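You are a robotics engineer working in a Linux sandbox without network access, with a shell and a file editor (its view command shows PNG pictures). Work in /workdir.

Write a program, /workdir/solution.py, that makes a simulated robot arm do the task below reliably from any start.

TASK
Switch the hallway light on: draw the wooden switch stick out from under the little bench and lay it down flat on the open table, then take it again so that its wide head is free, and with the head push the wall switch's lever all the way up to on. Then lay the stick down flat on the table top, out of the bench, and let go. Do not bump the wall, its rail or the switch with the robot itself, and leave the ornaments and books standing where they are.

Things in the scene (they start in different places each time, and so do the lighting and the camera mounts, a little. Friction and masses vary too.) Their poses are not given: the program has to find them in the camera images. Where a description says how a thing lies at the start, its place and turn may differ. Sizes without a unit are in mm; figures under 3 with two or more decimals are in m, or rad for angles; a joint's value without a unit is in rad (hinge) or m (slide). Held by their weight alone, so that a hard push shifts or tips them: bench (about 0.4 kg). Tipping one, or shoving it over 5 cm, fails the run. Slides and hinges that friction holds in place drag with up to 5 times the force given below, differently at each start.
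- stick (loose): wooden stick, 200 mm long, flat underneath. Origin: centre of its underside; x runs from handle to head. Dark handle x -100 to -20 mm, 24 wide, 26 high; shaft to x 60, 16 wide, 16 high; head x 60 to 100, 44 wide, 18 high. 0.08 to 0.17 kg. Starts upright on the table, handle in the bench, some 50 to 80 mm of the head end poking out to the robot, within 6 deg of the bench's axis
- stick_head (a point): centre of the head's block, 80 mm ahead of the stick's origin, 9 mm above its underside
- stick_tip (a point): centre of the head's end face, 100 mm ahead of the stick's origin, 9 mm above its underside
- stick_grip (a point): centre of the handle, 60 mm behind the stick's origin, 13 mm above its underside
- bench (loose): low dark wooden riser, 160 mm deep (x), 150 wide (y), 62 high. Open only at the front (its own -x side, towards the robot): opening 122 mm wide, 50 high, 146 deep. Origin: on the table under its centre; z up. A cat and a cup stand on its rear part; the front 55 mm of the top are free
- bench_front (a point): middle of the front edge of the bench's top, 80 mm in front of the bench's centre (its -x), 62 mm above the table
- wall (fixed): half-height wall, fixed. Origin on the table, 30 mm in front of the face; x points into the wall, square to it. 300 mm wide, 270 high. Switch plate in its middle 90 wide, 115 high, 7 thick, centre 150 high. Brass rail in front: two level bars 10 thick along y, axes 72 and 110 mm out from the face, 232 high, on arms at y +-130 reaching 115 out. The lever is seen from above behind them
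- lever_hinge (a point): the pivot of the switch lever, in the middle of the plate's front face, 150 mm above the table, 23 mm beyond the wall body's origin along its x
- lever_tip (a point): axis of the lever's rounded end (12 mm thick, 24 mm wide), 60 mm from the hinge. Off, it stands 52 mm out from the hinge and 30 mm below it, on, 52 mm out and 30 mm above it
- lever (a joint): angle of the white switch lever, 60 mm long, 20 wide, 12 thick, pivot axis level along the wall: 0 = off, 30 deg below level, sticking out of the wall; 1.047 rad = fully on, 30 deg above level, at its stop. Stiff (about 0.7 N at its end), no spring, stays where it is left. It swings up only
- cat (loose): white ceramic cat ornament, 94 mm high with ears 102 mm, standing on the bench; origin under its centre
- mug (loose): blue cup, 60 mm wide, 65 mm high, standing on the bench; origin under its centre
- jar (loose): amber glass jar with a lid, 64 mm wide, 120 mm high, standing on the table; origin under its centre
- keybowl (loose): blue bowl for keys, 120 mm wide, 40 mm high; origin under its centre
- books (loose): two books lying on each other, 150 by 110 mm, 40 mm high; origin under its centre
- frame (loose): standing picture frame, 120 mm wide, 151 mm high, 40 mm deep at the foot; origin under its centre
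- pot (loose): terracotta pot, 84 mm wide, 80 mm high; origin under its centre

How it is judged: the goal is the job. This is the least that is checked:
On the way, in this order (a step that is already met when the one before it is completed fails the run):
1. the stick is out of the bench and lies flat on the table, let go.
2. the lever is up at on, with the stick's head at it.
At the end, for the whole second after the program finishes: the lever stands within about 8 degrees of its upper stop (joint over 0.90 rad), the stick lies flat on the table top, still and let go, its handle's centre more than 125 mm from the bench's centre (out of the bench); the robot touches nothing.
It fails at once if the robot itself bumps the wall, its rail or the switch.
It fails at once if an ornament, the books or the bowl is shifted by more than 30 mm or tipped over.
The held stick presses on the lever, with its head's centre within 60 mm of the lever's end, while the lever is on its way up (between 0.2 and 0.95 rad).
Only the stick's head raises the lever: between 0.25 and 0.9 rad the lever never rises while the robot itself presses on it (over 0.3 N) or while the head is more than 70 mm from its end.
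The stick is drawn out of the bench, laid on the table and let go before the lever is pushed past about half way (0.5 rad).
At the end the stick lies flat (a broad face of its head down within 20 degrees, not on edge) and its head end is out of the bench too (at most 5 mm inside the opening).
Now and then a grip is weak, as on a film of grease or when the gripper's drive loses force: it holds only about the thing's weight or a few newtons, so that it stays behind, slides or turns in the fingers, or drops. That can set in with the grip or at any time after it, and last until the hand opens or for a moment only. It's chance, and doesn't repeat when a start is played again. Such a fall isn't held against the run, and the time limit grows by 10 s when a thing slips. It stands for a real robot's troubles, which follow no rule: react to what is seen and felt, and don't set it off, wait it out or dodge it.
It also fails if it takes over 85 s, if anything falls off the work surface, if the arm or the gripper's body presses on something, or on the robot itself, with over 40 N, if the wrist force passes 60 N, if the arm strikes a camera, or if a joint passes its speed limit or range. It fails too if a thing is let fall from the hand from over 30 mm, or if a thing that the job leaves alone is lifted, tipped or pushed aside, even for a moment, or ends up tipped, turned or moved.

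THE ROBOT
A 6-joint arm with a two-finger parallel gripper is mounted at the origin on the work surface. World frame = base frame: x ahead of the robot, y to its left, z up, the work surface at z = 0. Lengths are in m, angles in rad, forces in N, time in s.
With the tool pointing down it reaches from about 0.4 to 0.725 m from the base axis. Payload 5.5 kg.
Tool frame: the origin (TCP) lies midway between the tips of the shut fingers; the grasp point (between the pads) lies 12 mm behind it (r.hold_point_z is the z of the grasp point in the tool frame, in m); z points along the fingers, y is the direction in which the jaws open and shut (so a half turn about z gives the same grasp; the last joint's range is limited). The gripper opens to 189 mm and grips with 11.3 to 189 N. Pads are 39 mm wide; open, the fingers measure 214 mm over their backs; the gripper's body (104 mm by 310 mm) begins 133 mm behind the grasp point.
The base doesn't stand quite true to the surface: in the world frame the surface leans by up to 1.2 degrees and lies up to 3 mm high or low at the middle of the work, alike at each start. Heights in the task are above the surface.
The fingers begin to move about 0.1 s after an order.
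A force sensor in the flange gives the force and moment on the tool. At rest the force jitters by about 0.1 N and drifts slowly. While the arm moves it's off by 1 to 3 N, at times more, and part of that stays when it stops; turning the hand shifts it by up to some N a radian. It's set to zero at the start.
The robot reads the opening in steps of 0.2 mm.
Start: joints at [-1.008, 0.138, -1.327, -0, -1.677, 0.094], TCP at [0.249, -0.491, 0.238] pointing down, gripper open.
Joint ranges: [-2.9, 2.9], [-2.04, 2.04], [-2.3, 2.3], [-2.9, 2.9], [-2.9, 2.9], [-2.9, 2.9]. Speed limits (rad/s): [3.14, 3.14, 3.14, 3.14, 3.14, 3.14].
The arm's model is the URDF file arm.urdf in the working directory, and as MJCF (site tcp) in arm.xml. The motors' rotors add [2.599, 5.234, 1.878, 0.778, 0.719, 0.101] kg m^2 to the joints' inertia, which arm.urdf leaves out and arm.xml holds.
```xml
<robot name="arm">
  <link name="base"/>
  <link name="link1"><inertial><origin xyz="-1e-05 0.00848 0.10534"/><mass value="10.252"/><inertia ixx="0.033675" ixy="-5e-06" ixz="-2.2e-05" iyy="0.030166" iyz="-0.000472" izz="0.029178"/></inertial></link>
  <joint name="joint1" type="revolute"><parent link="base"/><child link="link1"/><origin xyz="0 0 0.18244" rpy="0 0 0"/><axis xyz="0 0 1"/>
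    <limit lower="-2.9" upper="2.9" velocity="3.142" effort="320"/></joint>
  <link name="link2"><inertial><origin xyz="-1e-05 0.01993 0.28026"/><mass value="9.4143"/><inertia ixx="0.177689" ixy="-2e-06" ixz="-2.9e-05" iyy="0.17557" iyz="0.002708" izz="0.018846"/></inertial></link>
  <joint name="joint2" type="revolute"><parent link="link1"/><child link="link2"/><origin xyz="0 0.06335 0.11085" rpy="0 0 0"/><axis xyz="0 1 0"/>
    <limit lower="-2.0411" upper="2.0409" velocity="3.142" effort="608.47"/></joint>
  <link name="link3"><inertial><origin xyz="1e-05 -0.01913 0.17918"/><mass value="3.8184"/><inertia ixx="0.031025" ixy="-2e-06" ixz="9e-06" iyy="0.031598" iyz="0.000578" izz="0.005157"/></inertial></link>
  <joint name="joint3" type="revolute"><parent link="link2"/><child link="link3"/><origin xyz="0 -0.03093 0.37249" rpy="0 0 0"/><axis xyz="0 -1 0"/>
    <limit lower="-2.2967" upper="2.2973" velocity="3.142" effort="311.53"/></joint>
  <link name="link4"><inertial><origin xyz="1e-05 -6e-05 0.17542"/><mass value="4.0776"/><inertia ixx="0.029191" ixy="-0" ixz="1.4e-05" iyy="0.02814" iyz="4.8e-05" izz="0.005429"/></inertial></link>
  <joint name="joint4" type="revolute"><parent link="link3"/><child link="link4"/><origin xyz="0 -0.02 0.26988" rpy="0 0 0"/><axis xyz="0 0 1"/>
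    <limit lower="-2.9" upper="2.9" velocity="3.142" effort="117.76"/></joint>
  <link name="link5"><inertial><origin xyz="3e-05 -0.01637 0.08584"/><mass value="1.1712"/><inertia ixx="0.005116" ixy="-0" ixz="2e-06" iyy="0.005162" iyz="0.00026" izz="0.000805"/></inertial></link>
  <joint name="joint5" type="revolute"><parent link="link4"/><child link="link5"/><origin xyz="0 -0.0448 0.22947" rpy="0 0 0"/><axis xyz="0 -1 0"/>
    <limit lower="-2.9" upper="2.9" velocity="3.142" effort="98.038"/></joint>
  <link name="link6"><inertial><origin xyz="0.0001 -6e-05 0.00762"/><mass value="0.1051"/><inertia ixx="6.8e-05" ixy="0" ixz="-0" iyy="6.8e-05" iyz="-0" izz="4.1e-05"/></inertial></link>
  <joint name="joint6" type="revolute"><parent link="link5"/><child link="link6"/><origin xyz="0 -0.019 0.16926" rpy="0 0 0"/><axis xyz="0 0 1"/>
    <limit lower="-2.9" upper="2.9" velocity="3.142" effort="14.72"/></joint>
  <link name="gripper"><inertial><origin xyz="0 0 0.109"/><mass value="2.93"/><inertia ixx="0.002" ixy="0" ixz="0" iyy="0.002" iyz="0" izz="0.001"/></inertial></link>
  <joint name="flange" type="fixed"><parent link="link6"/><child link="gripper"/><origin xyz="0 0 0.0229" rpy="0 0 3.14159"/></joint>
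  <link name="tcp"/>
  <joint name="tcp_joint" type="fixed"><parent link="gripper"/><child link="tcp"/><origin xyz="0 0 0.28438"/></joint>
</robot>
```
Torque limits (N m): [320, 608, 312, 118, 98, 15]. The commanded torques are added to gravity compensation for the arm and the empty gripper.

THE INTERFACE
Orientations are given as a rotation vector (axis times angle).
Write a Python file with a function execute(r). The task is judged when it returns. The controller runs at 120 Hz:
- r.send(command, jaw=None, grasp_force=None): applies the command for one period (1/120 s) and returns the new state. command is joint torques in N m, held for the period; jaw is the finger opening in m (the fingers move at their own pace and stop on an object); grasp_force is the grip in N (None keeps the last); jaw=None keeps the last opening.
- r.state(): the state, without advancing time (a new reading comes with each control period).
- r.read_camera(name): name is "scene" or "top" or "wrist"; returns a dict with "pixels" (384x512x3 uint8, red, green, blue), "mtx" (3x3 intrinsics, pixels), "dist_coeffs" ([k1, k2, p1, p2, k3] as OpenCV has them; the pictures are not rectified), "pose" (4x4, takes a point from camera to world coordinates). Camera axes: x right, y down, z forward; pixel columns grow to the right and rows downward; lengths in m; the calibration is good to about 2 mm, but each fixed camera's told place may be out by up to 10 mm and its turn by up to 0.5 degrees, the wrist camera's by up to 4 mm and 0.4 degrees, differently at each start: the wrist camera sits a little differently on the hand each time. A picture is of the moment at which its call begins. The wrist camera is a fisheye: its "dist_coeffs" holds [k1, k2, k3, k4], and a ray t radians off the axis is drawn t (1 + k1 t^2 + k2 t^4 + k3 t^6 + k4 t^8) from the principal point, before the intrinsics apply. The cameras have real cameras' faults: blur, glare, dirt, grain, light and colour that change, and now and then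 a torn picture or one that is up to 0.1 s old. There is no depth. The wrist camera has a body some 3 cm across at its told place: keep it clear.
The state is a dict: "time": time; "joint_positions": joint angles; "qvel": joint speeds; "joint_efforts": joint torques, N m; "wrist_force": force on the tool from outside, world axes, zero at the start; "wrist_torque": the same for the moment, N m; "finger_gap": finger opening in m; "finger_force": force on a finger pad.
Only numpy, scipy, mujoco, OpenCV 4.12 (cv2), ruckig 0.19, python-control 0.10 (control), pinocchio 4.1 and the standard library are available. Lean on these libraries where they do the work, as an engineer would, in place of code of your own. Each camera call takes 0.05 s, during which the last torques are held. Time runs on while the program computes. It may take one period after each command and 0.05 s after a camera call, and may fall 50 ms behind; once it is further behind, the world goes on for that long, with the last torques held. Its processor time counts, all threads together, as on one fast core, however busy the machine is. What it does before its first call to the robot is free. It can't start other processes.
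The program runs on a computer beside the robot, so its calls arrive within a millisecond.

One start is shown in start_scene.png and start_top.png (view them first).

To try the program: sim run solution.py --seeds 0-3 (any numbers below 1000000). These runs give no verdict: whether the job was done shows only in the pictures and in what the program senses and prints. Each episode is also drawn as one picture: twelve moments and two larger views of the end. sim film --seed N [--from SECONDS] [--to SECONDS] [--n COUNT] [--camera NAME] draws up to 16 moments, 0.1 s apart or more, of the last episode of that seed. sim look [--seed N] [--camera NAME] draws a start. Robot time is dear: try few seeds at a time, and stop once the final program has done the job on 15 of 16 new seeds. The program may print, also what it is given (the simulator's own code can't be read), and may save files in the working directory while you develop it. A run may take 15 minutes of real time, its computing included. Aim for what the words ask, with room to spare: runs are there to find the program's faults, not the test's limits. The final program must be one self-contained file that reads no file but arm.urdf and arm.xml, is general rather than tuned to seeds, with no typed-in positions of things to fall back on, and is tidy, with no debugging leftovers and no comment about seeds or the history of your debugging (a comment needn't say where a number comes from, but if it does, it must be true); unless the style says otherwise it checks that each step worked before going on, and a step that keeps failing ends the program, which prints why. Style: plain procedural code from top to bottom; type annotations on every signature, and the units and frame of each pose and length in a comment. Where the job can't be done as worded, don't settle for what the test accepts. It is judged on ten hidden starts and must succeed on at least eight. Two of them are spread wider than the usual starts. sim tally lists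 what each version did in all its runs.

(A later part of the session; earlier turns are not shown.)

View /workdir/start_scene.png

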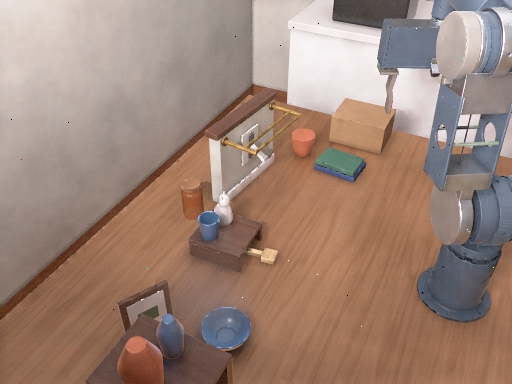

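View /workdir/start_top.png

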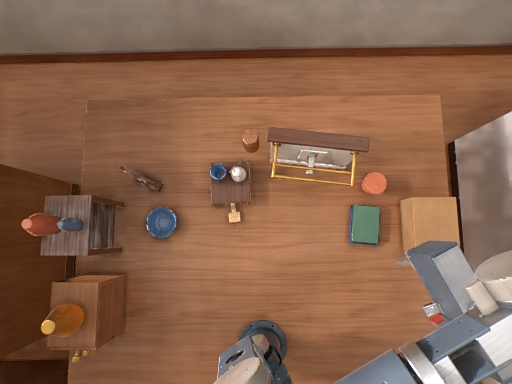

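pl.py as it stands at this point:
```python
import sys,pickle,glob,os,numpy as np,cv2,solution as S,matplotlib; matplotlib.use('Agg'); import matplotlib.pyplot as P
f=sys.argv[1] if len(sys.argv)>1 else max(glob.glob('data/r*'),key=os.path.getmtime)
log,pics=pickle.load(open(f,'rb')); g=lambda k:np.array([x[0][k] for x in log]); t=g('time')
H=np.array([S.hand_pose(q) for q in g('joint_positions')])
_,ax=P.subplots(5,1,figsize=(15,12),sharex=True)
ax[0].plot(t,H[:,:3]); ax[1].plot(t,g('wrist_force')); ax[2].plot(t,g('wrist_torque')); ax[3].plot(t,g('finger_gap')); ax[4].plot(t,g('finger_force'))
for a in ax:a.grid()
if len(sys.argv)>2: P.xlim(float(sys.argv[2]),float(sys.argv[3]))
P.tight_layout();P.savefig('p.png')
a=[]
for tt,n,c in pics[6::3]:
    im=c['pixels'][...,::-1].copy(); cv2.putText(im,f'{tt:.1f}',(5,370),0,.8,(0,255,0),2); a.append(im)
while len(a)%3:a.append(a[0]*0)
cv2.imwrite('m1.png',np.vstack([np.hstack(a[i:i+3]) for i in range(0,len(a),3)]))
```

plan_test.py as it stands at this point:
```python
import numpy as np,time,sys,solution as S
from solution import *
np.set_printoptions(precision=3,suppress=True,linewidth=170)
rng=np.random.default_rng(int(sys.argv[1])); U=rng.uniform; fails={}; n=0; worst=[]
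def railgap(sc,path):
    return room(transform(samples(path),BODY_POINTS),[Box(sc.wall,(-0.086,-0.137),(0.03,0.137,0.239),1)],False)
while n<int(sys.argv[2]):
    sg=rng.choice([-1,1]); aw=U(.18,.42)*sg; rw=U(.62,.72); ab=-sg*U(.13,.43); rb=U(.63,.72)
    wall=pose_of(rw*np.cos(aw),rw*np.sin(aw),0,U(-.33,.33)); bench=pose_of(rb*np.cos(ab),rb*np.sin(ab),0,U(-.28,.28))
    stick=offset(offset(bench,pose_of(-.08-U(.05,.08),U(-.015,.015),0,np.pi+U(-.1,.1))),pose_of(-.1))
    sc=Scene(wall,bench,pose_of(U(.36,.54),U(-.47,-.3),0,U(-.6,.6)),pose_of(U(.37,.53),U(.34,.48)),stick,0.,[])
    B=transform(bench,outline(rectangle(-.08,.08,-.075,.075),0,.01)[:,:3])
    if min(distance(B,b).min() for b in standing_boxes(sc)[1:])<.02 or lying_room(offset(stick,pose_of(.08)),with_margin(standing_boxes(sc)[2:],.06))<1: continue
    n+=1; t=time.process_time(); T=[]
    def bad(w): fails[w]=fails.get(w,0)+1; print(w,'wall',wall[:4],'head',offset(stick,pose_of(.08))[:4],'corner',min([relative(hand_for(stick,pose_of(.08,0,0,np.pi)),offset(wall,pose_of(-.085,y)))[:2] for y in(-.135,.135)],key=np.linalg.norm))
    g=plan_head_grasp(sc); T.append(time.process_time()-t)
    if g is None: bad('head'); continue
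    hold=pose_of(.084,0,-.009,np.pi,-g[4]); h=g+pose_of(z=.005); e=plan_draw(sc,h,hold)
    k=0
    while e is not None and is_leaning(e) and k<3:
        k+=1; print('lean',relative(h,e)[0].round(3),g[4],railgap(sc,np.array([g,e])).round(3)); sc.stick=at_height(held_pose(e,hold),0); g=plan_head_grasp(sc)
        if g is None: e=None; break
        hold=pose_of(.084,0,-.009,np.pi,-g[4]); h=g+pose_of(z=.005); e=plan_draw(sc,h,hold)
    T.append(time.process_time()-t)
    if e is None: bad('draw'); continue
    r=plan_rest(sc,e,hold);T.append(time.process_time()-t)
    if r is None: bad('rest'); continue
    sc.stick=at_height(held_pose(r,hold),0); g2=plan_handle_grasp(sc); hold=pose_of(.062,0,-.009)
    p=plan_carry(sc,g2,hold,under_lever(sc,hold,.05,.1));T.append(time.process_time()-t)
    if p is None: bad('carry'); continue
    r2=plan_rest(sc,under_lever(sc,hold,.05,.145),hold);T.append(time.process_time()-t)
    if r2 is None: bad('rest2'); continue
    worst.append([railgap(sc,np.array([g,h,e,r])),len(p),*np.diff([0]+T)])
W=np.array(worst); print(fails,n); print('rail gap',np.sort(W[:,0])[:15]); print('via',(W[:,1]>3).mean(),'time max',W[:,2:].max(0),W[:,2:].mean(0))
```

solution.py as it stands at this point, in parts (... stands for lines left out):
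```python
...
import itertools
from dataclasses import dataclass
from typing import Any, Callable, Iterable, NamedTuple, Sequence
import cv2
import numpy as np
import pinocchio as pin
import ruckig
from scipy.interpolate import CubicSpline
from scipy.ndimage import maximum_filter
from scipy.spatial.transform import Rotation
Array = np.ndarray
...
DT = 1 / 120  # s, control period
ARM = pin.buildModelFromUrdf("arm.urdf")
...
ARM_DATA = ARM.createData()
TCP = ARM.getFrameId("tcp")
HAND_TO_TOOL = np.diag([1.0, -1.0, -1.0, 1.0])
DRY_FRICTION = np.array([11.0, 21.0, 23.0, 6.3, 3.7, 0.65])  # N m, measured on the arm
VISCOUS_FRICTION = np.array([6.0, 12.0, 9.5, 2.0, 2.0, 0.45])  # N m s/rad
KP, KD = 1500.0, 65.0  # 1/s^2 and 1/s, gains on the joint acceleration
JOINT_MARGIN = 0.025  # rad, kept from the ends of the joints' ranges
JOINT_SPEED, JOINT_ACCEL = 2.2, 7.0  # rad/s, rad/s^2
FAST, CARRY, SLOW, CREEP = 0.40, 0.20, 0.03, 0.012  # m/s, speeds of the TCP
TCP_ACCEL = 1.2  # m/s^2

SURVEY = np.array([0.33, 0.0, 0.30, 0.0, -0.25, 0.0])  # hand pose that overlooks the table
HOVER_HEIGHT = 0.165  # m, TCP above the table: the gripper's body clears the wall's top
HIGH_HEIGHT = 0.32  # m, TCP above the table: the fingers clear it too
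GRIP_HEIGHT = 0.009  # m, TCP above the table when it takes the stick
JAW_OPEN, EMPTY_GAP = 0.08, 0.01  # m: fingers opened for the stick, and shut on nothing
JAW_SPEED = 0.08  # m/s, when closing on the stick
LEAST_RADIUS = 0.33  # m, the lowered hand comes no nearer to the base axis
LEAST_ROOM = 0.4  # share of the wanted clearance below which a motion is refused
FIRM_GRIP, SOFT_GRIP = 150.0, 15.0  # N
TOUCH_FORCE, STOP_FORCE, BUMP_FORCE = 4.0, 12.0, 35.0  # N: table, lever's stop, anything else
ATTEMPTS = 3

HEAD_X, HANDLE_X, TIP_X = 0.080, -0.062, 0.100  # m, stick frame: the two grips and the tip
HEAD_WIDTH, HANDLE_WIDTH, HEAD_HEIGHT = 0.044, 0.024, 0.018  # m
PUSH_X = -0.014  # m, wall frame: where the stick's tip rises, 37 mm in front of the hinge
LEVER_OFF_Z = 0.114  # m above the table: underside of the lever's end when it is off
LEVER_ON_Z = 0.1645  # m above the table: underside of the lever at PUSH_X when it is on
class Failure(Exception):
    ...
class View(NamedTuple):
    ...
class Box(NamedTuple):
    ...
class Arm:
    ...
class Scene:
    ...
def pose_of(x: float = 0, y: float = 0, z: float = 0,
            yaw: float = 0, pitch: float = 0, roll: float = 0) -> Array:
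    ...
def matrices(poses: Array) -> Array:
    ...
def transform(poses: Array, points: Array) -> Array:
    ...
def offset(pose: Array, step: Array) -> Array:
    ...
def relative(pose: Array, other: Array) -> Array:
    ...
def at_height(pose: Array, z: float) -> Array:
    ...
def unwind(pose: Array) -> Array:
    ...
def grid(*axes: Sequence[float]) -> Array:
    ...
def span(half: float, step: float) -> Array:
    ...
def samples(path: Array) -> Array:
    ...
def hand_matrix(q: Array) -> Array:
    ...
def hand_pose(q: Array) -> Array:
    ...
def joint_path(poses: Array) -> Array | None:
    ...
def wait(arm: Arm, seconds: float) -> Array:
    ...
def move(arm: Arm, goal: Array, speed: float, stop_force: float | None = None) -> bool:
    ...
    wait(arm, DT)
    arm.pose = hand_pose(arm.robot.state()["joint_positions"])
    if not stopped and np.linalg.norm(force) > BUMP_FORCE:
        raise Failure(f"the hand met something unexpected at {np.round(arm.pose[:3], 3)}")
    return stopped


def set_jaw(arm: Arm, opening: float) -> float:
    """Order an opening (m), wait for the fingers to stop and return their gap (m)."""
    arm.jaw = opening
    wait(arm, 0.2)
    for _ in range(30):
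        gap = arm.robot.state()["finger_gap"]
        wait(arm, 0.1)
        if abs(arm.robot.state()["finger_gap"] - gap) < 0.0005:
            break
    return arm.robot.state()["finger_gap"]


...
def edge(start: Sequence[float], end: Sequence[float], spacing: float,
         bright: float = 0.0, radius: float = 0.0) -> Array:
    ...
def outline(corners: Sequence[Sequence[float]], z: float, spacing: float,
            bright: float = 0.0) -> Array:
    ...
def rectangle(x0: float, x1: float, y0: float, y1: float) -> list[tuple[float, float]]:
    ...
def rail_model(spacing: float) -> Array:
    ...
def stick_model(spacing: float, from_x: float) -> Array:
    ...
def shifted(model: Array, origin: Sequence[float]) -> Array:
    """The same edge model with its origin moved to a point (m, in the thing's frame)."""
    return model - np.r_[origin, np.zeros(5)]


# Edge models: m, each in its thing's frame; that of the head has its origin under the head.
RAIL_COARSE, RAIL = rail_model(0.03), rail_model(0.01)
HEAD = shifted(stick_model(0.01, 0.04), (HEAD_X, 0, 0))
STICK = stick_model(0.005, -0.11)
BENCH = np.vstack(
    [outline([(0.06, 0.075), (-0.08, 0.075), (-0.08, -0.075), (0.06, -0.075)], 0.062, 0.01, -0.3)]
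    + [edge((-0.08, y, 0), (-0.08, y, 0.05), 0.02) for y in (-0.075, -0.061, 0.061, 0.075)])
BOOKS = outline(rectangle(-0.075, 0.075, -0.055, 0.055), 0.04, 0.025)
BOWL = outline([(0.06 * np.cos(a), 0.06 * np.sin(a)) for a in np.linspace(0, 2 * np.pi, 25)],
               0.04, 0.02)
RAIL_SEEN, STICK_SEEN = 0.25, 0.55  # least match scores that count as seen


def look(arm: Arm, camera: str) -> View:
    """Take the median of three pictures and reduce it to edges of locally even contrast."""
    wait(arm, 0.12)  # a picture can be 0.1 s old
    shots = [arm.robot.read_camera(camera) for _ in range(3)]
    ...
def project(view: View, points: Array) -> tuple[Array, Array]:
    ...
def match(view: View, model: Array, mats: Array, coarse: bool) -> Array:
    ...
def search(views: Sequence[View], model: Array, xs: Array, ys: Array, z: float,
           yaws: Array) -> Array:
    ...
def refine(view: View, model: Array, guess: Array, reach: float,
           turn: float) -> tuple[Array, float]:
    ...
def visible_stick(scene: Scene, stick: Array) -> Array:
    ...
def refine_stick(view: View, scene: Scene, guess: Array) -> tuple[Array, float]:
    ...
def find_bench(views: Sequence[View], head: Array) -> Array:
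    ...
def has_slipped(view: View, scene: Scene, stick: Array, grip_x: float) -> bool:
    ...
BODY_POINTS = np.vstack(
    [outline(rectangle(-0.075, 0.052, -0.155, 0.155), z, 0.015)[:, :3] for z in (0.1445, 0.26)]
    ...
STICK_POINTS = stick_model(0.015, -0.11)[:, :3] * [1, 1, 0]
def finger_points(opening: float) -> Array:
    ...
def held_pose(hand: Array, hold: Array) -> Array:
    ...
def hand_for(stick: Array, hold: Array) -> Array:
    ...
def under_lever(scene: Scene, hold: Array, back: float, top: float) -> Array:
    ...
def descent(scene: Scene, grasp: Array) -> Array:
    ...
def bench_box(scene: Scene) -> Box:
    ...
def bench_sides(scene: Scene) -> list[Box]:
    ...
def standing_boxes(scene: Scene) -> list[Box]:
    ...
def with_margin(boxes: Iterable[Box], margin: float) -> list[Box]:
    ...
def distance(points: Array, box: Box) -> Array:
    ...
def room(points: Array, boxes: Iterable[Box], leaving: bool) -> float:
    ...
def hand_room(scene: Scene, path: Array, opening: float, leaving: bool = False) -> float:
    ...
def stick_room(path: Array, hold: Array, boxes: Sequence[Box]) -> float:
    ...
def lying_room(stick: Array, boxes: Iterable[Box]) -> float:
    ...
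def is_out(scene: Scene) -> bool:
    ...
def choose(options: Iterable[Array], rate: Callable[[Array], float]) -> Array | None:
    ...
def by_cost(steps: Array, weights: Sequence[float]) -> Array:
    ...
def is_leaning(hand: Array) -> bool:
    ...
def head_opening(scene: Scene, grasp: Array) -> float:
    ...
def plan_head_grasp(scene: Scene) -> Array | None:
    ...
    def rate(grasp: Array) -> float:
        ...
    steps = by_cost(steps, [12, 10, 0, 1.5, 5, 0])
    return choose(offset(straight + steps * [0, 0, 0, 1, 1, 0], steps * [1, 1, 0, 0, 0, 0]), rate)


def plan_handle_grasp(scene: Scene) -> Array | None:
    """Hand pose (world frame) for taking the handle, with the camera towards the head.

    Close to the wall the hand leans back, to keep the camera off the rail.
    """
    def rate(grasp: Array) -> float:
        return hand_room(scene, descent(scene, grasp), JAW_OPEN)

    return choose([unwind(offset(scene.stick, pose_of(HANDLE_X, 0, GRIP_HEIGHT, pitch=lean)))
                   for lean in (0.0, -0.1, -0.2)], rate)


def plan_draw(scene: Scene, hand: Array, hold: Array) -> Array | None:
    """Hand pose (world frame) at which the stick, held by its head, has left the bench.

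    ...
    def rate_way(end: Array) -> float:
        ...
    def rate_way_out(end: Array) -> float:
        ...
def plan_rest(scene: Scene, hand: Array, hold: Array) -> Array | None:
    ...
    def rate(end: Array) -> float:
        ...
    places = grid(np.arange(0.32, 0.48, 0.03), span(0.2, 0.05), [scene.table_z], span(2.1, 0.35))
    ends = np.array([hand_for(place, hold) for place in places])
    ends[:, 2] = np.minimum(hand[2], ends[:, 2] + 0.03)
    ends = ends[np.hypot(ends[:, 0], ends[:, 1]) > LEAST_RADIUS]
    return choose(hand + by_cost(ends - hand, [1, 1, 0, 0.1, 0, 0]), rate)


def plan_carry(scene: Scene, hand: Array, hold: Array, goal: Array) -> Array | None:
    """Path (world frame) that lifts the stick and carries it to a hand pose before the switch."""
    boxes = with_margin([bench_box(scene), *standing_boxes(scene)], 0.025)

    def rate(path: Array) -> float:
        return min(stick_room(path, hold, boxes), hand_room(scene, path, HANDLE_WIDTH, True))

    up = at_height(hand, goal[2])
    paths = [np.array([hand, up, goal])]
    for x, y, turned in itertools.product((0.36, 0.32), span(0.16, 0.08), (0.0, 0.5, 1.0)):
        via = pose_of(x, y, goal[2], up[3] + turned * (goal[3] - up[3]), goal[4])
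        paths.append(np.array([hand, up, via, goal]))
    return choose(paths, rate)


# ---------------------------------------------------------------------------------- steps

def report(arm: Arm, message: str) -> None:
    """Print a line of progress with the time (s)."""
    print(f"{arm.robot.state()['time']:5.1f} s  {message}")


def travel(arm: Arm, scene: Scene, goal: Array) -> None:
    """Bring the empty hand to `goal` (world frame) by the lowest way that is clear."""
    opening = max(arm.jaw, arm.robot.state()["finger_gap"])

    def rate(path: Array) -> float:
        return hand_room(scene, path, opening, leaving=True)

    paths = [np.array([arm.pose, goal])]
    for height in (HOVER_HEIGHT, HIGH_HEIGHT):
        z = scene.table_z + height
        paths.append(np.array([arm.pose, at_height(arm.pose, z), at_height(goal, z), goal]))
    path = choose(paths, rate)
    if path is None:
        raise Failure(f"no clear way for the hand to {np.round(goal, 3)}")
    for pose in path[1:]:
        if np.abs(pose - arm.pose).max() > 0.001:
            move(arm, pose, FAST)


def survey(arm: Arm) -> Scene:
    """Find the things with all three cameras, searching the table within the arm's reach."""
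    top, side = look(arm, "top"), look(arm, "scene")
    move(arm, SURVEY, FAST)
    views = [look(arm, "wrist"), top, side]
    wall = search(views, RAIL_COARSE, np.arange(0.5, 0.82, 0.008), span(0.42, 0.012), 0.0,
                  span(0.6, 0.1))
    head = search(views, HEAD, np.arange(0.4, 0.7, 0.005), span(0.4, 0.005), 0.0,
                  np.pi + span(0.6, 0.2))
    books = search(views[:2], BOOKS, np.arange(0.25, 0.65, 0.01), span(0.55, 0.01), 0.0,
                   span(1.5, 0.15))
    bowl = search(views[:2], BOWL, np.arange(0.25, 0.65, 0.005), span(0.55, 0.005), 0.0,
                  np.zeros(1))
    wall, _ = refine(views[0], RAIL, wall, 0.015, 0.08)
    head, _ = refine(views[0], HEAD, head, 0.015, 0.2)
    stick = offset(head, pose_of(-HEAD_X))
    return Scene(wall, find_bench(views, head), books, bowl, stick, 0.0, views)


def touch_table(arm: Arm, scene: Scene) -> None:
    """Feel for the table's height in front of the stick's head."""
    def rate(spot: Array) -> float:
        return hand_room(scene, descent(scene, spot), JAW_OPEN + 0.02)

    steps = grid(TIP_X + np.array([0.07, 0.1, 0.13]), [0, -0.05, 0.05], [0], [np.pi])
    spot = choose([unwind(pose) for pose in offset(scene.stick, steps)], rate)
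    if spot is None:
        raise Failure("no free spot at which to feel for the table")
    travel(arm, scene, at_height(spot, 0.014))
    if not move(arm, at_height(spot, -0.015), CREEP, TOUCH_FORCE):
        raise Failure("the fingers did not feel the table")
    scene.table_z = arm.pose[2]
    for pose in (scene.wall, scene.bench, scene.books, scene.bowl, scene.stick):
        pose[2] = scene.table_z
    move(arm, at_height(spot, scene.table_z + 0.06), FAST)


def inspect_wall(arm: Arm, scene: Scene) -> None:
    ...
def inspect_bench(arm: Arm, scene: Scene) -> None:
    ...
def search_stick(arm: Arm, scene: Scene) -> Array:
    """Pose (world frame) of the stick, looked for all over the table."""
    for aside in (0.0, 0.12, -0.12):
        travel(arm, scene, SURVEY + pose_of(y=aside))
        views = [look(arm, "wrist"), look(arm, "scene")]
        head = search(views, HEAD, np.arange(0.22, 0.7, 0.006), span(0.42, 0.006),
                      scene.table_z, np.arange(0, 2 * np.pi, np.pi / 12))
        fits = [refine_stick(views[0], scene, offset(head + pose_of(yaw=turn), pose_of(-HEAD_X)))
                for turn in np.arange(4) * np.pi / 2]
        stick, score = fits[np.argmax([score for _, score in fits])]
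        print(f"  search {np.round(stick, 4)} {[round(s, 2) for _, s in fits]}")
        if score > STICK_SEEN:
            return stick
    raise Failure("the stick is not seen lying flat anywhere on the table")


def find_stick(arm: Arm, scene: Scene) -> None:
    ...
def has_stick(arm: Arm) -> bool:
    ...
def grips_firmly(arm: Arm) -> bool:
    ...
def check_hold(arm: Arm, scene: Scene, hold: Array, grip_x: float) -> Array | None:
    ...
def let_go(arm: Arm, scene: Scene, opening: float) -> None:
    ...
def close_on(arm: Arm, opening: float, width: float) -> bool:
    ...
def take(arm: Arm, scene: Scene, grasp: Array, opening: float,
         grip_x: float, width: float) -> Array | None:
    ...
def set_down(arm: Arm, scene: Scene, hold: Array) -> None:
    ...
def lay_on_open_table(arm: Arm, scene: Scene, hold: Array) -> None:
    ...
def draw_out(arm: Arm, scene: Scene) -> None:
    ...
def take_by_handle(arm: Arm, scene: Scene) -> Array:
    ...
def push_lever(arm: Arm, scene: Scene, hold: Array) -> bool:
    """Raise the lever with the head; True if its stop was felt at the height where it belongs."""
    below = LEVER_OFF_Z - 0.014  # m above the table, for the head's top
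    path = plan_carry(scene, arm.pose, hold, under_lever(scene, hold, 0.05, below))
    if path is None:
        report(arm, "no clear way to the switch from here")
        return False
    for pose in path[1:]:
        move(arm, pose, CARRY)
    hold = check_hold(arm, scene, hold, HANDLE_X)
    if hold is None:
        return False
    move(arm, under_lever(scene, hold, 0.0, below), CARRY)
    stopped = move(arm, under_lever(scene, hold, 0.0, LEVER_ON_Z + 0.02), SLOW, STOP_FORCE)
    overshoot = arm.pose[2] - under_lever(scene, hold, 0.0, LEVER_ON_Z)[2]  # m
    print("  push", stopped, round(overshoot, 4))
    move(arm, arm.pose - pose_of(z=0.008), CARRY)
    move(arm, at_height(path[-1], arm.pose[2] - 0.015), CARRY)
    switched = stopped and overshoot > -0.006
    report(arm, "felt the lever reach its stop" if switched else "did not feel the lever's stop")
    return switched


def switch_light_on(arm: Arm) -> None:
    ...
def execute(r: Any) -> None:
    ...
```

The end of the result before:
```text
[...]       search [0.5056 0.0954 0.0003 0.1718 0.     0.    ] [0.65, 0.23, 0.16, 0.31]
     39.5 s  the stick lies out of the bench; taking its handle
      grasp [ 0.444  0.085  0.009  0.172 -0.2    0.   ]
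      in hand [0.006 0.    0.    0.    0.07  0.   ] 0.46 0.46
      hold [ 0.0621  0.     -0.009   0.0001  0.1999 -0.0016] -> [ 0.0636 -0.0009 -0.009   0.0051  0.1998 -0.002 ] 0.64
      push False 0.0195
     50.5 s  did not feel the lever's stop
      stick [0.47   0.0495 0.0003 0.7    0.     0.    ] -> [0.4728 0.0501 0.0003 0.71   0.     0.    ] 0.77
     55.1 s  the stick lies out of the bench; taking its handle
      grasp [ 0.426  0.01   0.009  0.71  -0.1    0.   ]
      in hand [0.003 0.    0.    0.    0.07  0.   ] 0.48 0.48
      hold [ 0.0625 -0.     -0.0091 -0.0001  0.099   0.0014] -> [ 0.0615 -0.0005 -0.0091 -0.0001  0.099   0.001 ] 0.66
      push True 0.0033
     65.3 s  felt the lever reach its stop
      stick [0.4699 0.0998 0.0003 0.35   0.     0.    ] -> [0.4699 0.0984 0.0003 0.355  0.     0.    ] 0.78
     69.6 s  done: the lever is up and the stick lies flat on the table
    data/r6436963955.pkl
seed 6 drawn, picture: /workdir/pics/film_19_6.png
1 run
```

```bash
cd /workdir; python3 pl.py data/r6436963955.pkl 28 70; cp p.png p2.png; python3 pl.py data/r6349921360.pkl 20 50; sim film --seed 6 --from 46 --to 54 --n 12
```

View /workdir/p2.png

View /workdir/p.png

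```text
picture: /workdir/pics/part_1_6.png
```

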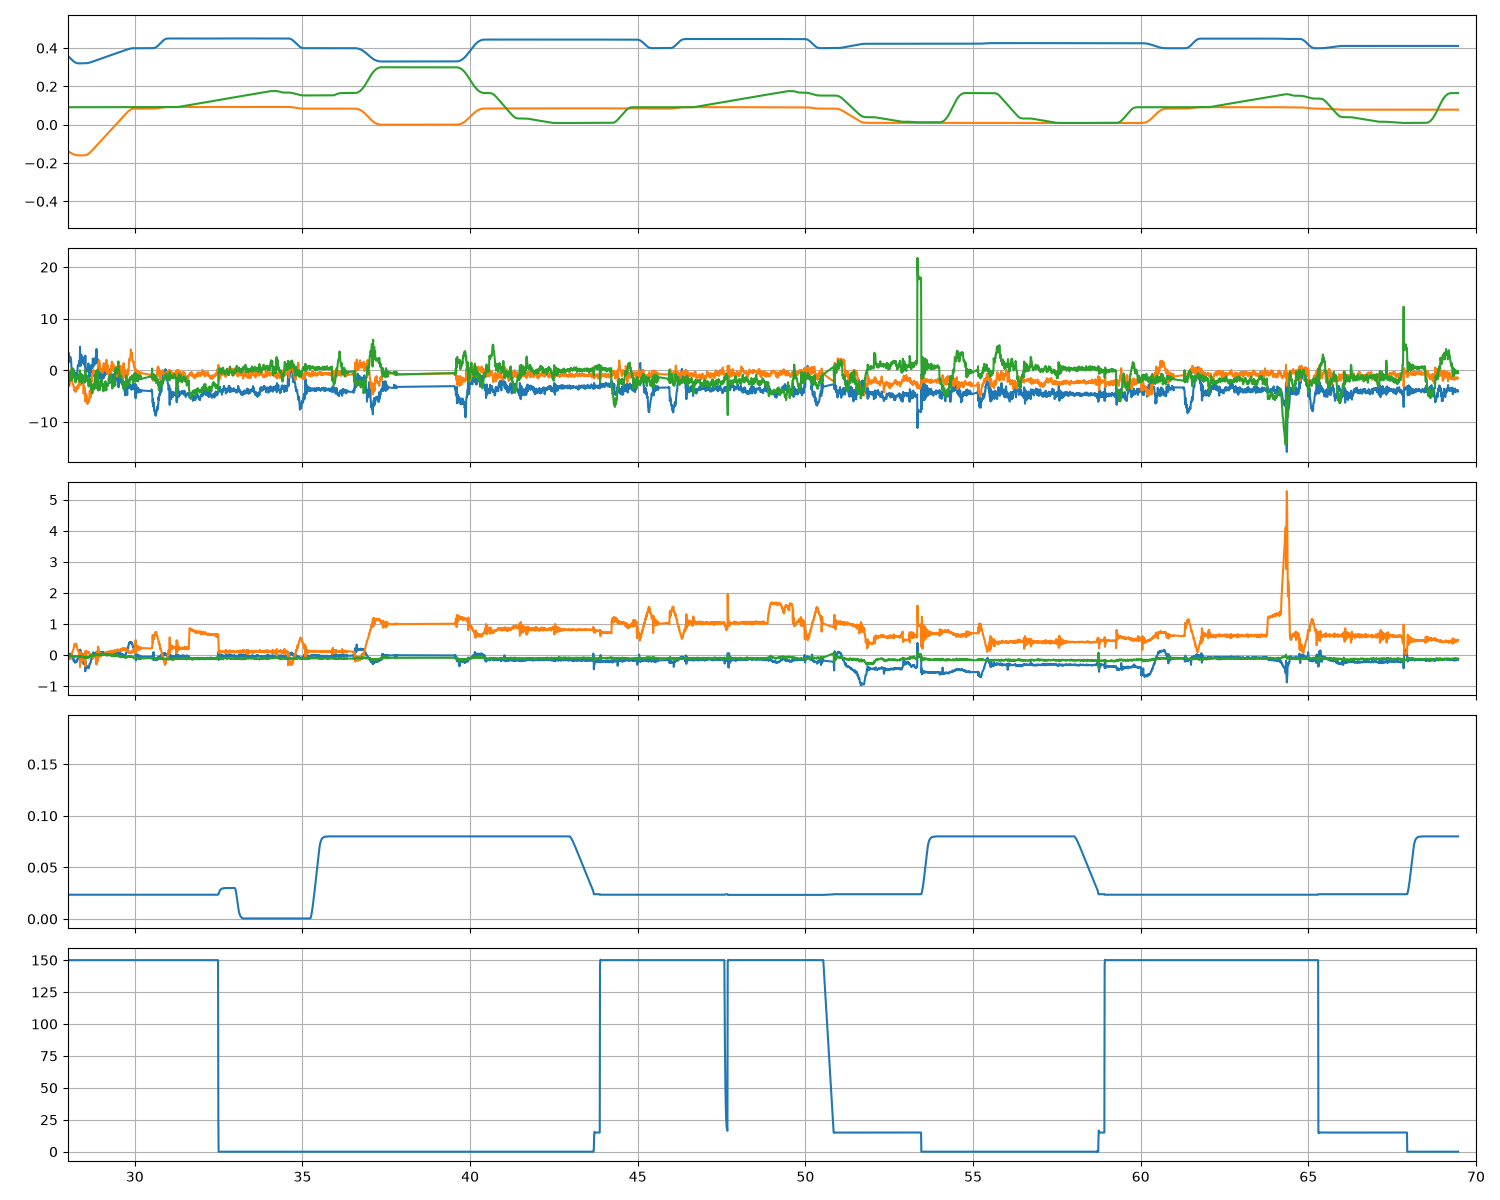

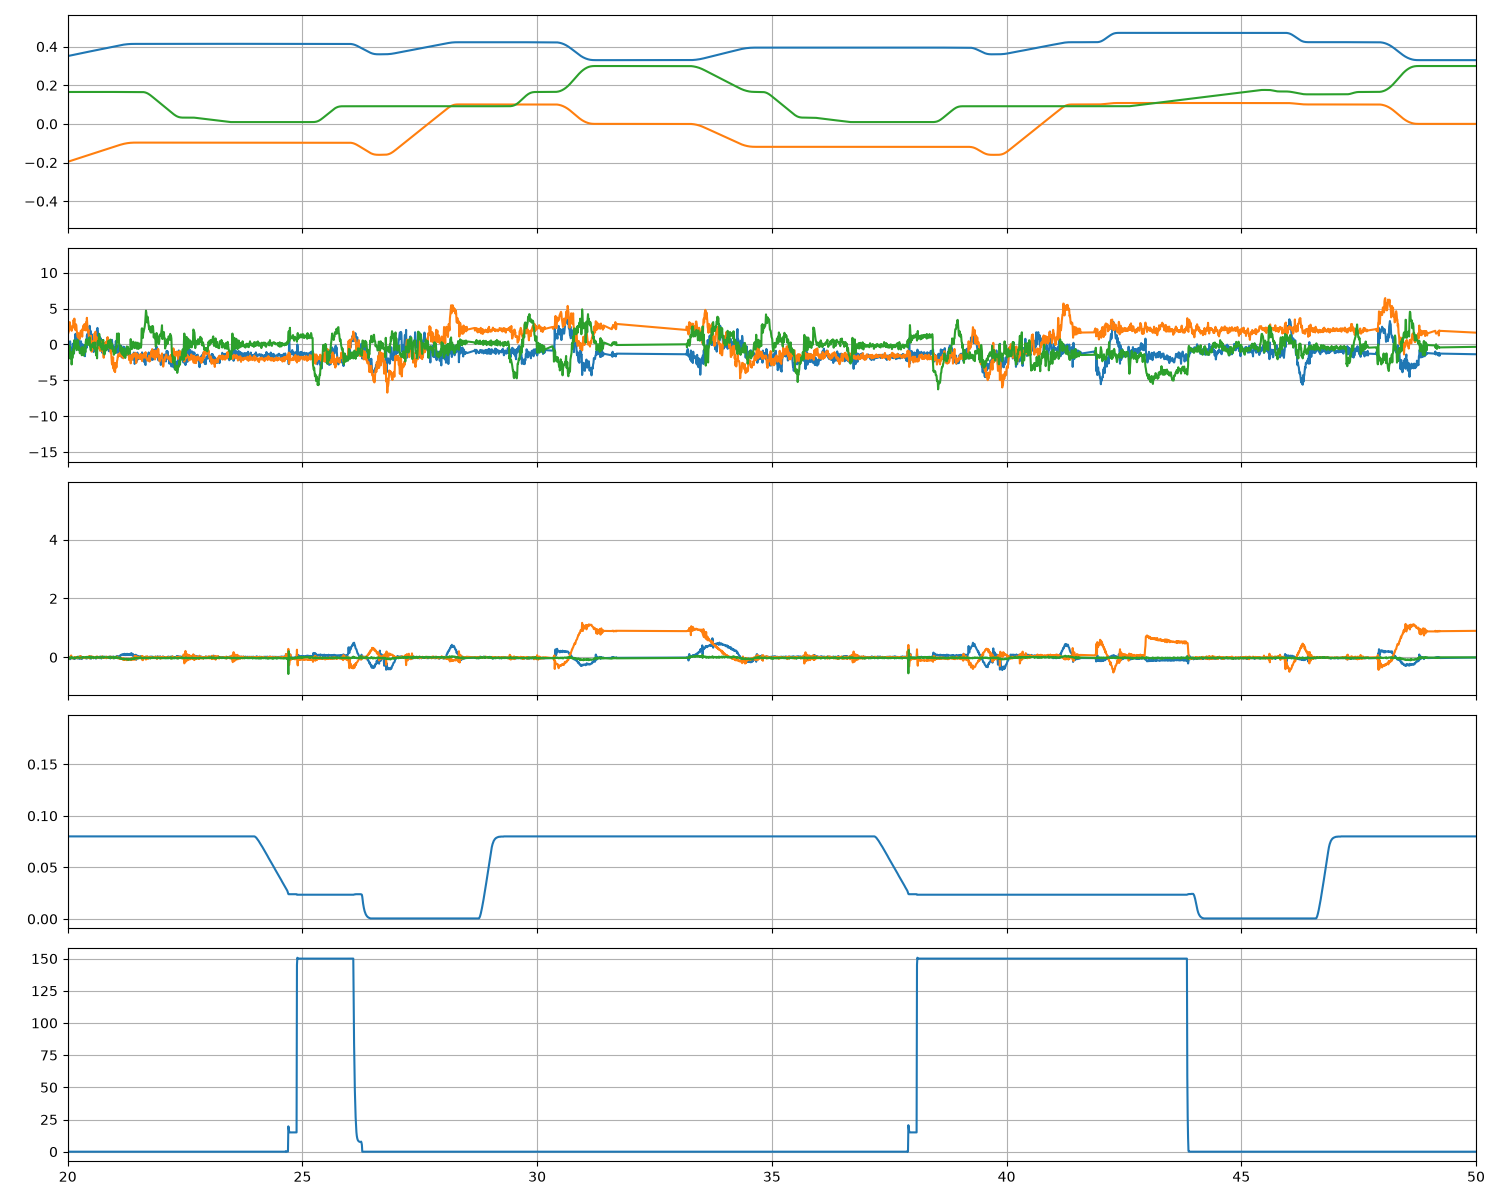

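```bash
cd /workdir; python3 - <<'E'
s=open('solution.py').read()
def between(a,b,new):
    global s
    i=s.index(a); j=s.index(b,i); s=s[:i]+new+s[j:]
def rep(a,b):
    global s
    assert a in s,a
    s=s.replace(a,b)
between('def plan_carry','# ---------------------------------------------------------------------------------- steps','''def plan_carry(scene: Scene, hand: Array, hold: Array, goal: Array) -> Array | None:
    """Path (world frame) that carries the stick to a hand pose before the switch.

    Where there is room it keeps just above the table, so that a drop does no harm.
    """
    boxes = with_margin([bench_box(scene), *standing_boxes(scene)], 0.025)

    def rate(path: Array) -> float:
        share = stick_room(path, hold, boxes)
        if share < LEAST_ROOM:
            return 0.0
        return min(share, hand_room(scene, path, HANDLE_WIDTH, leaving=True))

    paths = []
    for z in (hand[2] + 0.015, goal[2]):
        start, end = at_height(hand, z), at_height(goal, z)
        paths.append(np.array([hand, start, end, goal]))
        for x, y, turned in itertools.product((0.35, 0.32), span(0.16, 0.08), (0.5, 1.0, 0.0)):
            via = pose_of(x, y, z, hand[3] + turned * (goal[3] - hand[3]), goal[4])
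            paths.append(np.array([hand, start, via, end, goal]))
    return choose(paths, rate)


''')
rep('''    return choose([unwind(offset(scene.stick, pose_of(HANDLE_X, 0, GRIP_HEIGHT, pitch=lean)))
                   for lean in (0.0, -0.1, -0.2)], rate)''','''    steps = grid([HANDLE_X, HANDLE_X - 0.018], [0], [GRIP_HEIGHT], [0], [0.0, -0.1, -0.2, -0.27])
    return choose([unwind(pose) for pose in offset(scene.stick, steps)], rate)''')
rep("Close to the wall the hand leans back, to keep the camera off the rail.","Close to the wall the hand leans back or takes the very end, to keep the camera off the rail.")
rep('''    for pose in path[1:]:
        if np.abs(pose - arm.pose).max() > 0.001:
            move(arm, pose, FAST)
''','''    follow(arm, path, FAST)
''')
rep('''    for pose in path[1:]:
        move(arm, pose, CARRY)
''','''    follow(arm, path, CARRY)
''')
rep('''def set_jaw(''','''def follow(arm: Arm, path: Array, speed: float) -> None:
    """Move the hand along a path (world frame) at up to `speed` (m/s)."""
    for start, end in itertools.pairwise(path):
        if np.abs(end - start).max() > 0.001:
            move(arm, end, speed)


def set_jaw(''')
between('def survey','def touch_table','''def survey(arm: Arm) -> Scene:
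    """Find the things with all three cameras, searching the table within the arm's reach."""
    top, side = look(arm, "top"), look(arm, "scene")
    for viewpoint in SURVEY_POSES:
        move(arm, viewpoint, FAST)
        views = [look(arm, "wrist"), top, side]
        wall = search(views, RAIL_COARSE, np.arange(0.5, 0.82, 0.008), span(0.42, 0.012), 0.0,
                      span(0.6, 0.1))
        head = search(views, HEAD, np.arange(0.4, 0.7, 0.005), span(0.4, 0.005), 0.0,
                      np.pi + span(0.6, 0.2))
        wall, wall_score = refine(views[0], RAIL, wall, 0.015, 0.08)
        head, head_score = refine(views[0], HEAD, head, 0.015, 0.2)
        print(f"  survey {wall_score:.2f} {head_score:.2f}")
        if wall_score > RAIL_SEEN and head_score > STICK_SEEN:
            break
    else:
        raise Failure("the wall's rail and the stick's head were not both found")
    books = search(views[:2], BOOKS, np.arange(0.25, 0.65, 0.01), span(0.55, 0.01), 0.0,
                   span(1.5, 0.15))
    bowl = search(views[:2], BOWL, np.arange(0.25, 0.65, 0.005), span(0.55, 0.005), 0.0,
                  np.zeros(1))
    stick = offset(head, pose_of(-HEAD_X))
    return Scene(wall, find_bench(views, head), books, bowl, stick, 0.0, views)


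''')
rep('''SURVEY = np.array([0.33, 0.0, 0.30, 0.0, -0.25, 0.0])  # hand pose that overlooks the table
''','''# Hand poses (world frame) that overlook the table; the later ones get round glare.
SURVEY_POSES = np.array([[0.33, y, 0.30, 0.0, -0.25, 0.0] for y in (0.0, 0.15, -0.15)])
''')
rep('''    for aside in (0.0, 0.12, -0.12):
        travel(arm, scene, SURVEY + pose_of(y=aside))''','''    for viewpoint in SURVEY_POSES:
        travel(arm, scene, viewpoint)''')
rep("ATTEMPTS = 3","ATTEMPTS = 4")
rep("RAIL_SEEN, STICK_SEEN = 0.25, 0.55","RAIL_SEEN, STICK_SEEN = 0.22, 0.55")
open('solution.py','w').write(s)
s=open('plan_test.py').read()
s=s.replace("len(p),","len(p)+10*(p[1,2]>.05),").replace("(W[:,1]>3).mean()","np.unique(W[:,1],return_counts=True)")
s=s.replace("    worst.append","""    for kind in ('wall','way'):
        if kind=='wall': sc.stick=offset(offset(wall,pose_of(.03-U(.02,.09)-.162,U(-.03,.03),0,U(-.35,.35))),pose_of(.062))
        else: P=samples(p); sc.stick=at_height(held_pose(P[rng.integers(len(P))],pose_of(.062,0,-.009)),0)+pose_of(U(-.02,.02),U(-.02,.02),0,U(-.2,.2))
        g3=plan_handle_grasp(sc) if is_out(sc) else None
        if g3 is None:
            g3=plan_head_grasp(sc)
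            if g3 is None: fails[kind+' regrasp']=fails.get(kind+' regrasp',0)+1; print(kind,relative(wall,sc.stick)[:4],wall[:4],is_out(sc))
            else: fails[kind+' byhead(ok)']=fails.get(kind+' byhead(ok)',0)+1
            continue
        h3=relative(g3,sc.stick); h3[3]=0
        if plan_carry(sc,g3,h3,under_lever(sc,h3,.05,.1)) is None:
            k=kind+' carry'+('(rest ok)' if plan_rest(sc,g3,h3) is not None else ' STUCK'); fails[k]=fails.get(k,0)+1
        elif plan_rest(sc,under_lever(sc,h3,.05,.145),h3) is None: fails[kind+' rest']=fails.get(kind+' rest',0)+1
    worst.append""")
open('plan_test.py','w').write(s)
E
export OMP_NUM_THREADS=1 OPENBLAS_NUM_THREADS=1; for i in 1 2 3; do python3 plan_test.py $i 150 | grep -v ^lean > o$i.txt & done; wait; cat o?.txt
```

```text
wall [-0.124  0.02   0.    -0.054] [ 0.655  0.267  0.    -0.325] True
wall [-0.125 -0.034  0.    -0.194] [ 0.573 -0.24   0.    -0.157] True
wall [-0.109 -0.006  0.    -0.019] [0.633 0.281 0.    0.12 ] True
wall [-0.147  0.042  0.     0.261] [ 0.611  0.254  0.    -0.139] True
wall [-0.145 -0.007  0.     0.03 ] [ 0.604 -0.19   0.    -0.002] True
wall [-0.146  0.007  0.    -0.345] [ 0.666 -0.267  0.    -0.018] True
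wall [-0.135 -0.031  0.    -0.266] [ 0.665 -0.264  0.     0.217] True
wall [-0.119 -0.006  0.    -0.104] [ 0.589 -0.259  0.     0.1  ] True
wall [-0.12  -0.024  0.    -0.257] [ 0.617 -0.215  0.     0.251] True
wall [-0.132  0.016  0.    -0.139] [ 0.648 -0.214  0.     0.075] True
wall [-0.129 -0.006  0.     0.133] [ 0.6    0.264  0.    -0.276] True
wall [-0.158  0.01   0.    -0.296] [ 0.658  0.234  0.    -0.117] True
way [-0.19   0.189  0.    -0.089] [ 0.6   -0.17   0.     0.098] True
wall [-0.161  0.025  0.     0.206] [ 0.658 -0.268  0.    -0.158] True
wall [-0.111 -0.029  0.    -0.005] [ 0.59  -0.213  0.     0.288] True
wall [-0.145 -0.04   0.    -0.239] [ 0.683  0.22   0.    -0.199] True
way [-0.145 -0.013  0.     0.101] [ 0.581 -0.257  0.    -0.207] True
wall [-0.095 -0.011  0.     0.22 ] [ 0.652 -0.196  0.    -0.042] True
wall [-0.159 -0.013  0.     0.033] [ 0.67  -0.219  0.    -0.203] True
wall [-0.148  0.044  0.     0.322] [ 0.605 -0.262  0.    -0.102] True
wall [-0.144  0.034  0.     0.29 ] [0.595 0.248 0.    0.048] True
wall [-0.131  0.021  0.     0.265] [ 0.599 -0.19   0.     0.25 ] True
wall [-0.133  0.016  0.    -0.099] [ 0.647  0.215  0.    -0.092] True
way [-0.182  0.009  0.    -0.131] [ 0.647  0.215  0.    -0.092] True
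wall [-0.134  0.031  0.     0.153] [0.658 0.254 0.    0.159] True
{'wall regrasp': 22, 'way byhead(ok)': 1, 'way regrasp': 3, 'wall carry(rest ok)': 1, 'wall carry STUCK': 1} 150
rail gap [0.022 0.022 0.022 0.022 0.022 0.022 0.023 0.023 0.023 0.023 0.023 0.023 0.023 0.023 0.024]
via (array([ 4.,  5., 14., 15.]), array([ 24, 105,   6,  15])) time max [0.725 0.099 0.085 0.607 0.067] [0.025 0.022 0.034 0.084 0.029]
wall [-0.112 -0.032  0.    -0.077] [ 0.636 -0.229  0.     0.282] True
wall [-0.138 -0.022  0.     0.026] [ 0.608 -0.201  0.     0.24 ] True
wall [-0.139  0.036  0.     0.194] [ 0.63  -0.207  0.     0.214] True
wall [-0.099 -0.008  0.    -0.223] [ 0.639 -0.274  0.     0.24 ] True
wall [-0.131  0.004  0.     0.025] [ 0.585 -0.255  0.     0.321] True
way [-0.183  0.018  0.     0.195] [ 0.665 -0.2    0.     0.003] True
wall [-0.113  0.013  0.    -0.217] [ 0.591  0.263  0.    -0.257] True
wall [-0.128  0.02   0.     0.211] [ 0.649 -0.167  0.     0.206] True
wall [-0.114 -0.018  0.    -0.283] [ 0.599 -0.225  0.     0.213] True
way [-0.171  0.01   0.    -0.043] [ 0.599 -0.225  0.     0.213] True
wall [-0.094  0.006  0.    -0.265] [ 0.575 -0.235  0.    -0.148] True
wall [-0.127 -0.019  0.    -0.257] [ 0.636  0.254  0.    -0.289] True
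wall [-0.13  -0.001  0.    -0.14 ] [ 0.647 -0.279  0.     0.094] True
wall [-0.146 -0.019  0.    -0.04 ] [ 0.656 -0.16   0.     0.155] True
wall [-0.115 -0.01   0.     0.143] [ 0.603 -0.24   0.     0.263] True
way [-0.176 -0.018  0.     0.191] [ 0.614 -0.224  0.    -0.273] True
wall [-0.121 -0.014  0.    -0.266] [ 0.652 -0.231  0.     0.177] True
wall [-0.126 -0.02   0.    -0.062] [ 0.62  -0.238  0.     0.003] True
wall [-0.13  -0.022  0.    -0.24 ] [ 0.614 -0.266  0.     0.274] True
way [-0.165  0.     0.    -0.07 ] [ 0.614 -0.266  0.     0.274] True
wall [-0.093 -0.034  0.    -0.067] [ 0.637 -0.234  0.     0.226] True
wall [-0.095 -0.032  0.    -0.286] [ 0.664 -0.26   0.    -0.142] True
{'wall regrasp': 18, 'way regrasp': 4, 'wall carry(rest ok)': 2, 'way byhead(ok)': 2} 150
rail gap [0.022 0.022 0.022 0.022 0.022 0.022 0.023 0.023 0.023 0.023 0.024 0.024 0.024 0.024 0.025]
via (array([ 4.,  5., 14., 15.]), array([ 28, 103,   6,  13])) time max [0.705 0.262 0.183 0.593 0.059] [0.041 0.023 0.035 0.079 0.029]
way [-0.177  0.003  0.    -0.038] [0.647 0.279 0.    0.211] True
wall [-0.108 -0.01   0.     0.106] [ 0.6   -0.258  0.    -0.035] True
wall [-0.143 -0.014  0.    -0.324] [ 0.641 -0.251  0.     0.206] True
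way [-0.166  0.077  0.    -0.122] [ 0.641 -0.251  0.     0.206] True
wall [-0.107  0.045  0.     0.263] [ 0.635 -0.174  0.     0.127] True
way [-0.158  0.001  0.     0.028] [ 0.635 -0.174  0.     0.127] True
wall [-0.107  0.039  0.     0.267] [ 0.651 -0.232  0.    -0.044] True
way [-0.211  0.06   0.     0.612] [ 0.651 -0.232  0.    -0.044] True
wall [-0.123  0.034  0.     0.322] [ 0.622 -0.273  0.    -0.17 ] True
wall [-0.093  0.02   0.     0.217] [ 0.647 -0.251  0.     0.131] True
wall [-0.112  0.016  0.     0.211] [ 0.6   -0.265  0.     0.199] True
wall [-0.158 -0.041  0.    -0.238] [ 0.605 -0.261  0.     0.307] True
way [-0.157  0.116  0.    -0.054] [ 0.605 -0.261  0.     0.307] True
wall [-0.127 -0.02   0.    -0.202] [ 0.674 -0.23   0.     0.318] True
way [-0.176  0.05   0.     0.117] [ 0.674 -0.23   0.     0.318] True
wall [-0.12  -0.031  0.    -0.08 ] [ 0.637 -0.247  0.     0.125] True
wall [-0.136  0.004  0.     0.306] [ 0.588 -0.256  0.    -0.109] True
wall [-0.112 -0.01   0.    -0.091] [ 0.637 -0.267  0.    -0.28 ] True
way [-0.172 -0.011  0.    -0.148] [ 0.637 -0.267  0.    -0.28 ] True
wall [-0.11  -0.016  0.     0.134] [ 0.575 -0.256  0.     0.291] True
way [-0.161 -0.308  0.     0.087] [ 0.606  0.193  0.    -0.194] True
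wall [-0.128  0.028  0.     0.133] [ 0.658 -0.252  0.     0.142] True
wall [-0.099  0.016  0.    -0.17 ] [ 0.68  -0.203  0.     0.302] True
wall [-0.124 -0.016  0.    -0.019] [ 0.622 -0.208  0.     0.096] True
wall [-0.159  0.002  0.     0.067] [ 0.653 -0.16   0.     0.326] True
wall [-0.111  0.006  0.    -0.105] [ 0.585 -0.234  0.     0.075] True
wall [-0.11   0.013  0.     0.251] [ 0.607 -0.247  0.    -0.139] True
wall [-0.138  0.02   0.     0.035] [ 0.652 -0.271  0.     0.265] True
way [-0.179  0.013  0.     0.   ] [ 0.652 -0.271  0.     0.265] True
{'way regrasp': 9, 'wall regrasp': 20, 'way byhead(ok)': 2} 150
rail gap [0.022 0.022 0.022 0.022 0.022 0.022 0.022 0.022 0.023 0.023 0.023 0.023 0.024 0.024 0.024]
via (array([ 4.,  5., 14., 15.]), array([29, 85,  5, 31])) time max [0.743 0.074 0.078 0.57  0.071] [0.04  0.021 0.035 0.103 0.031]
```

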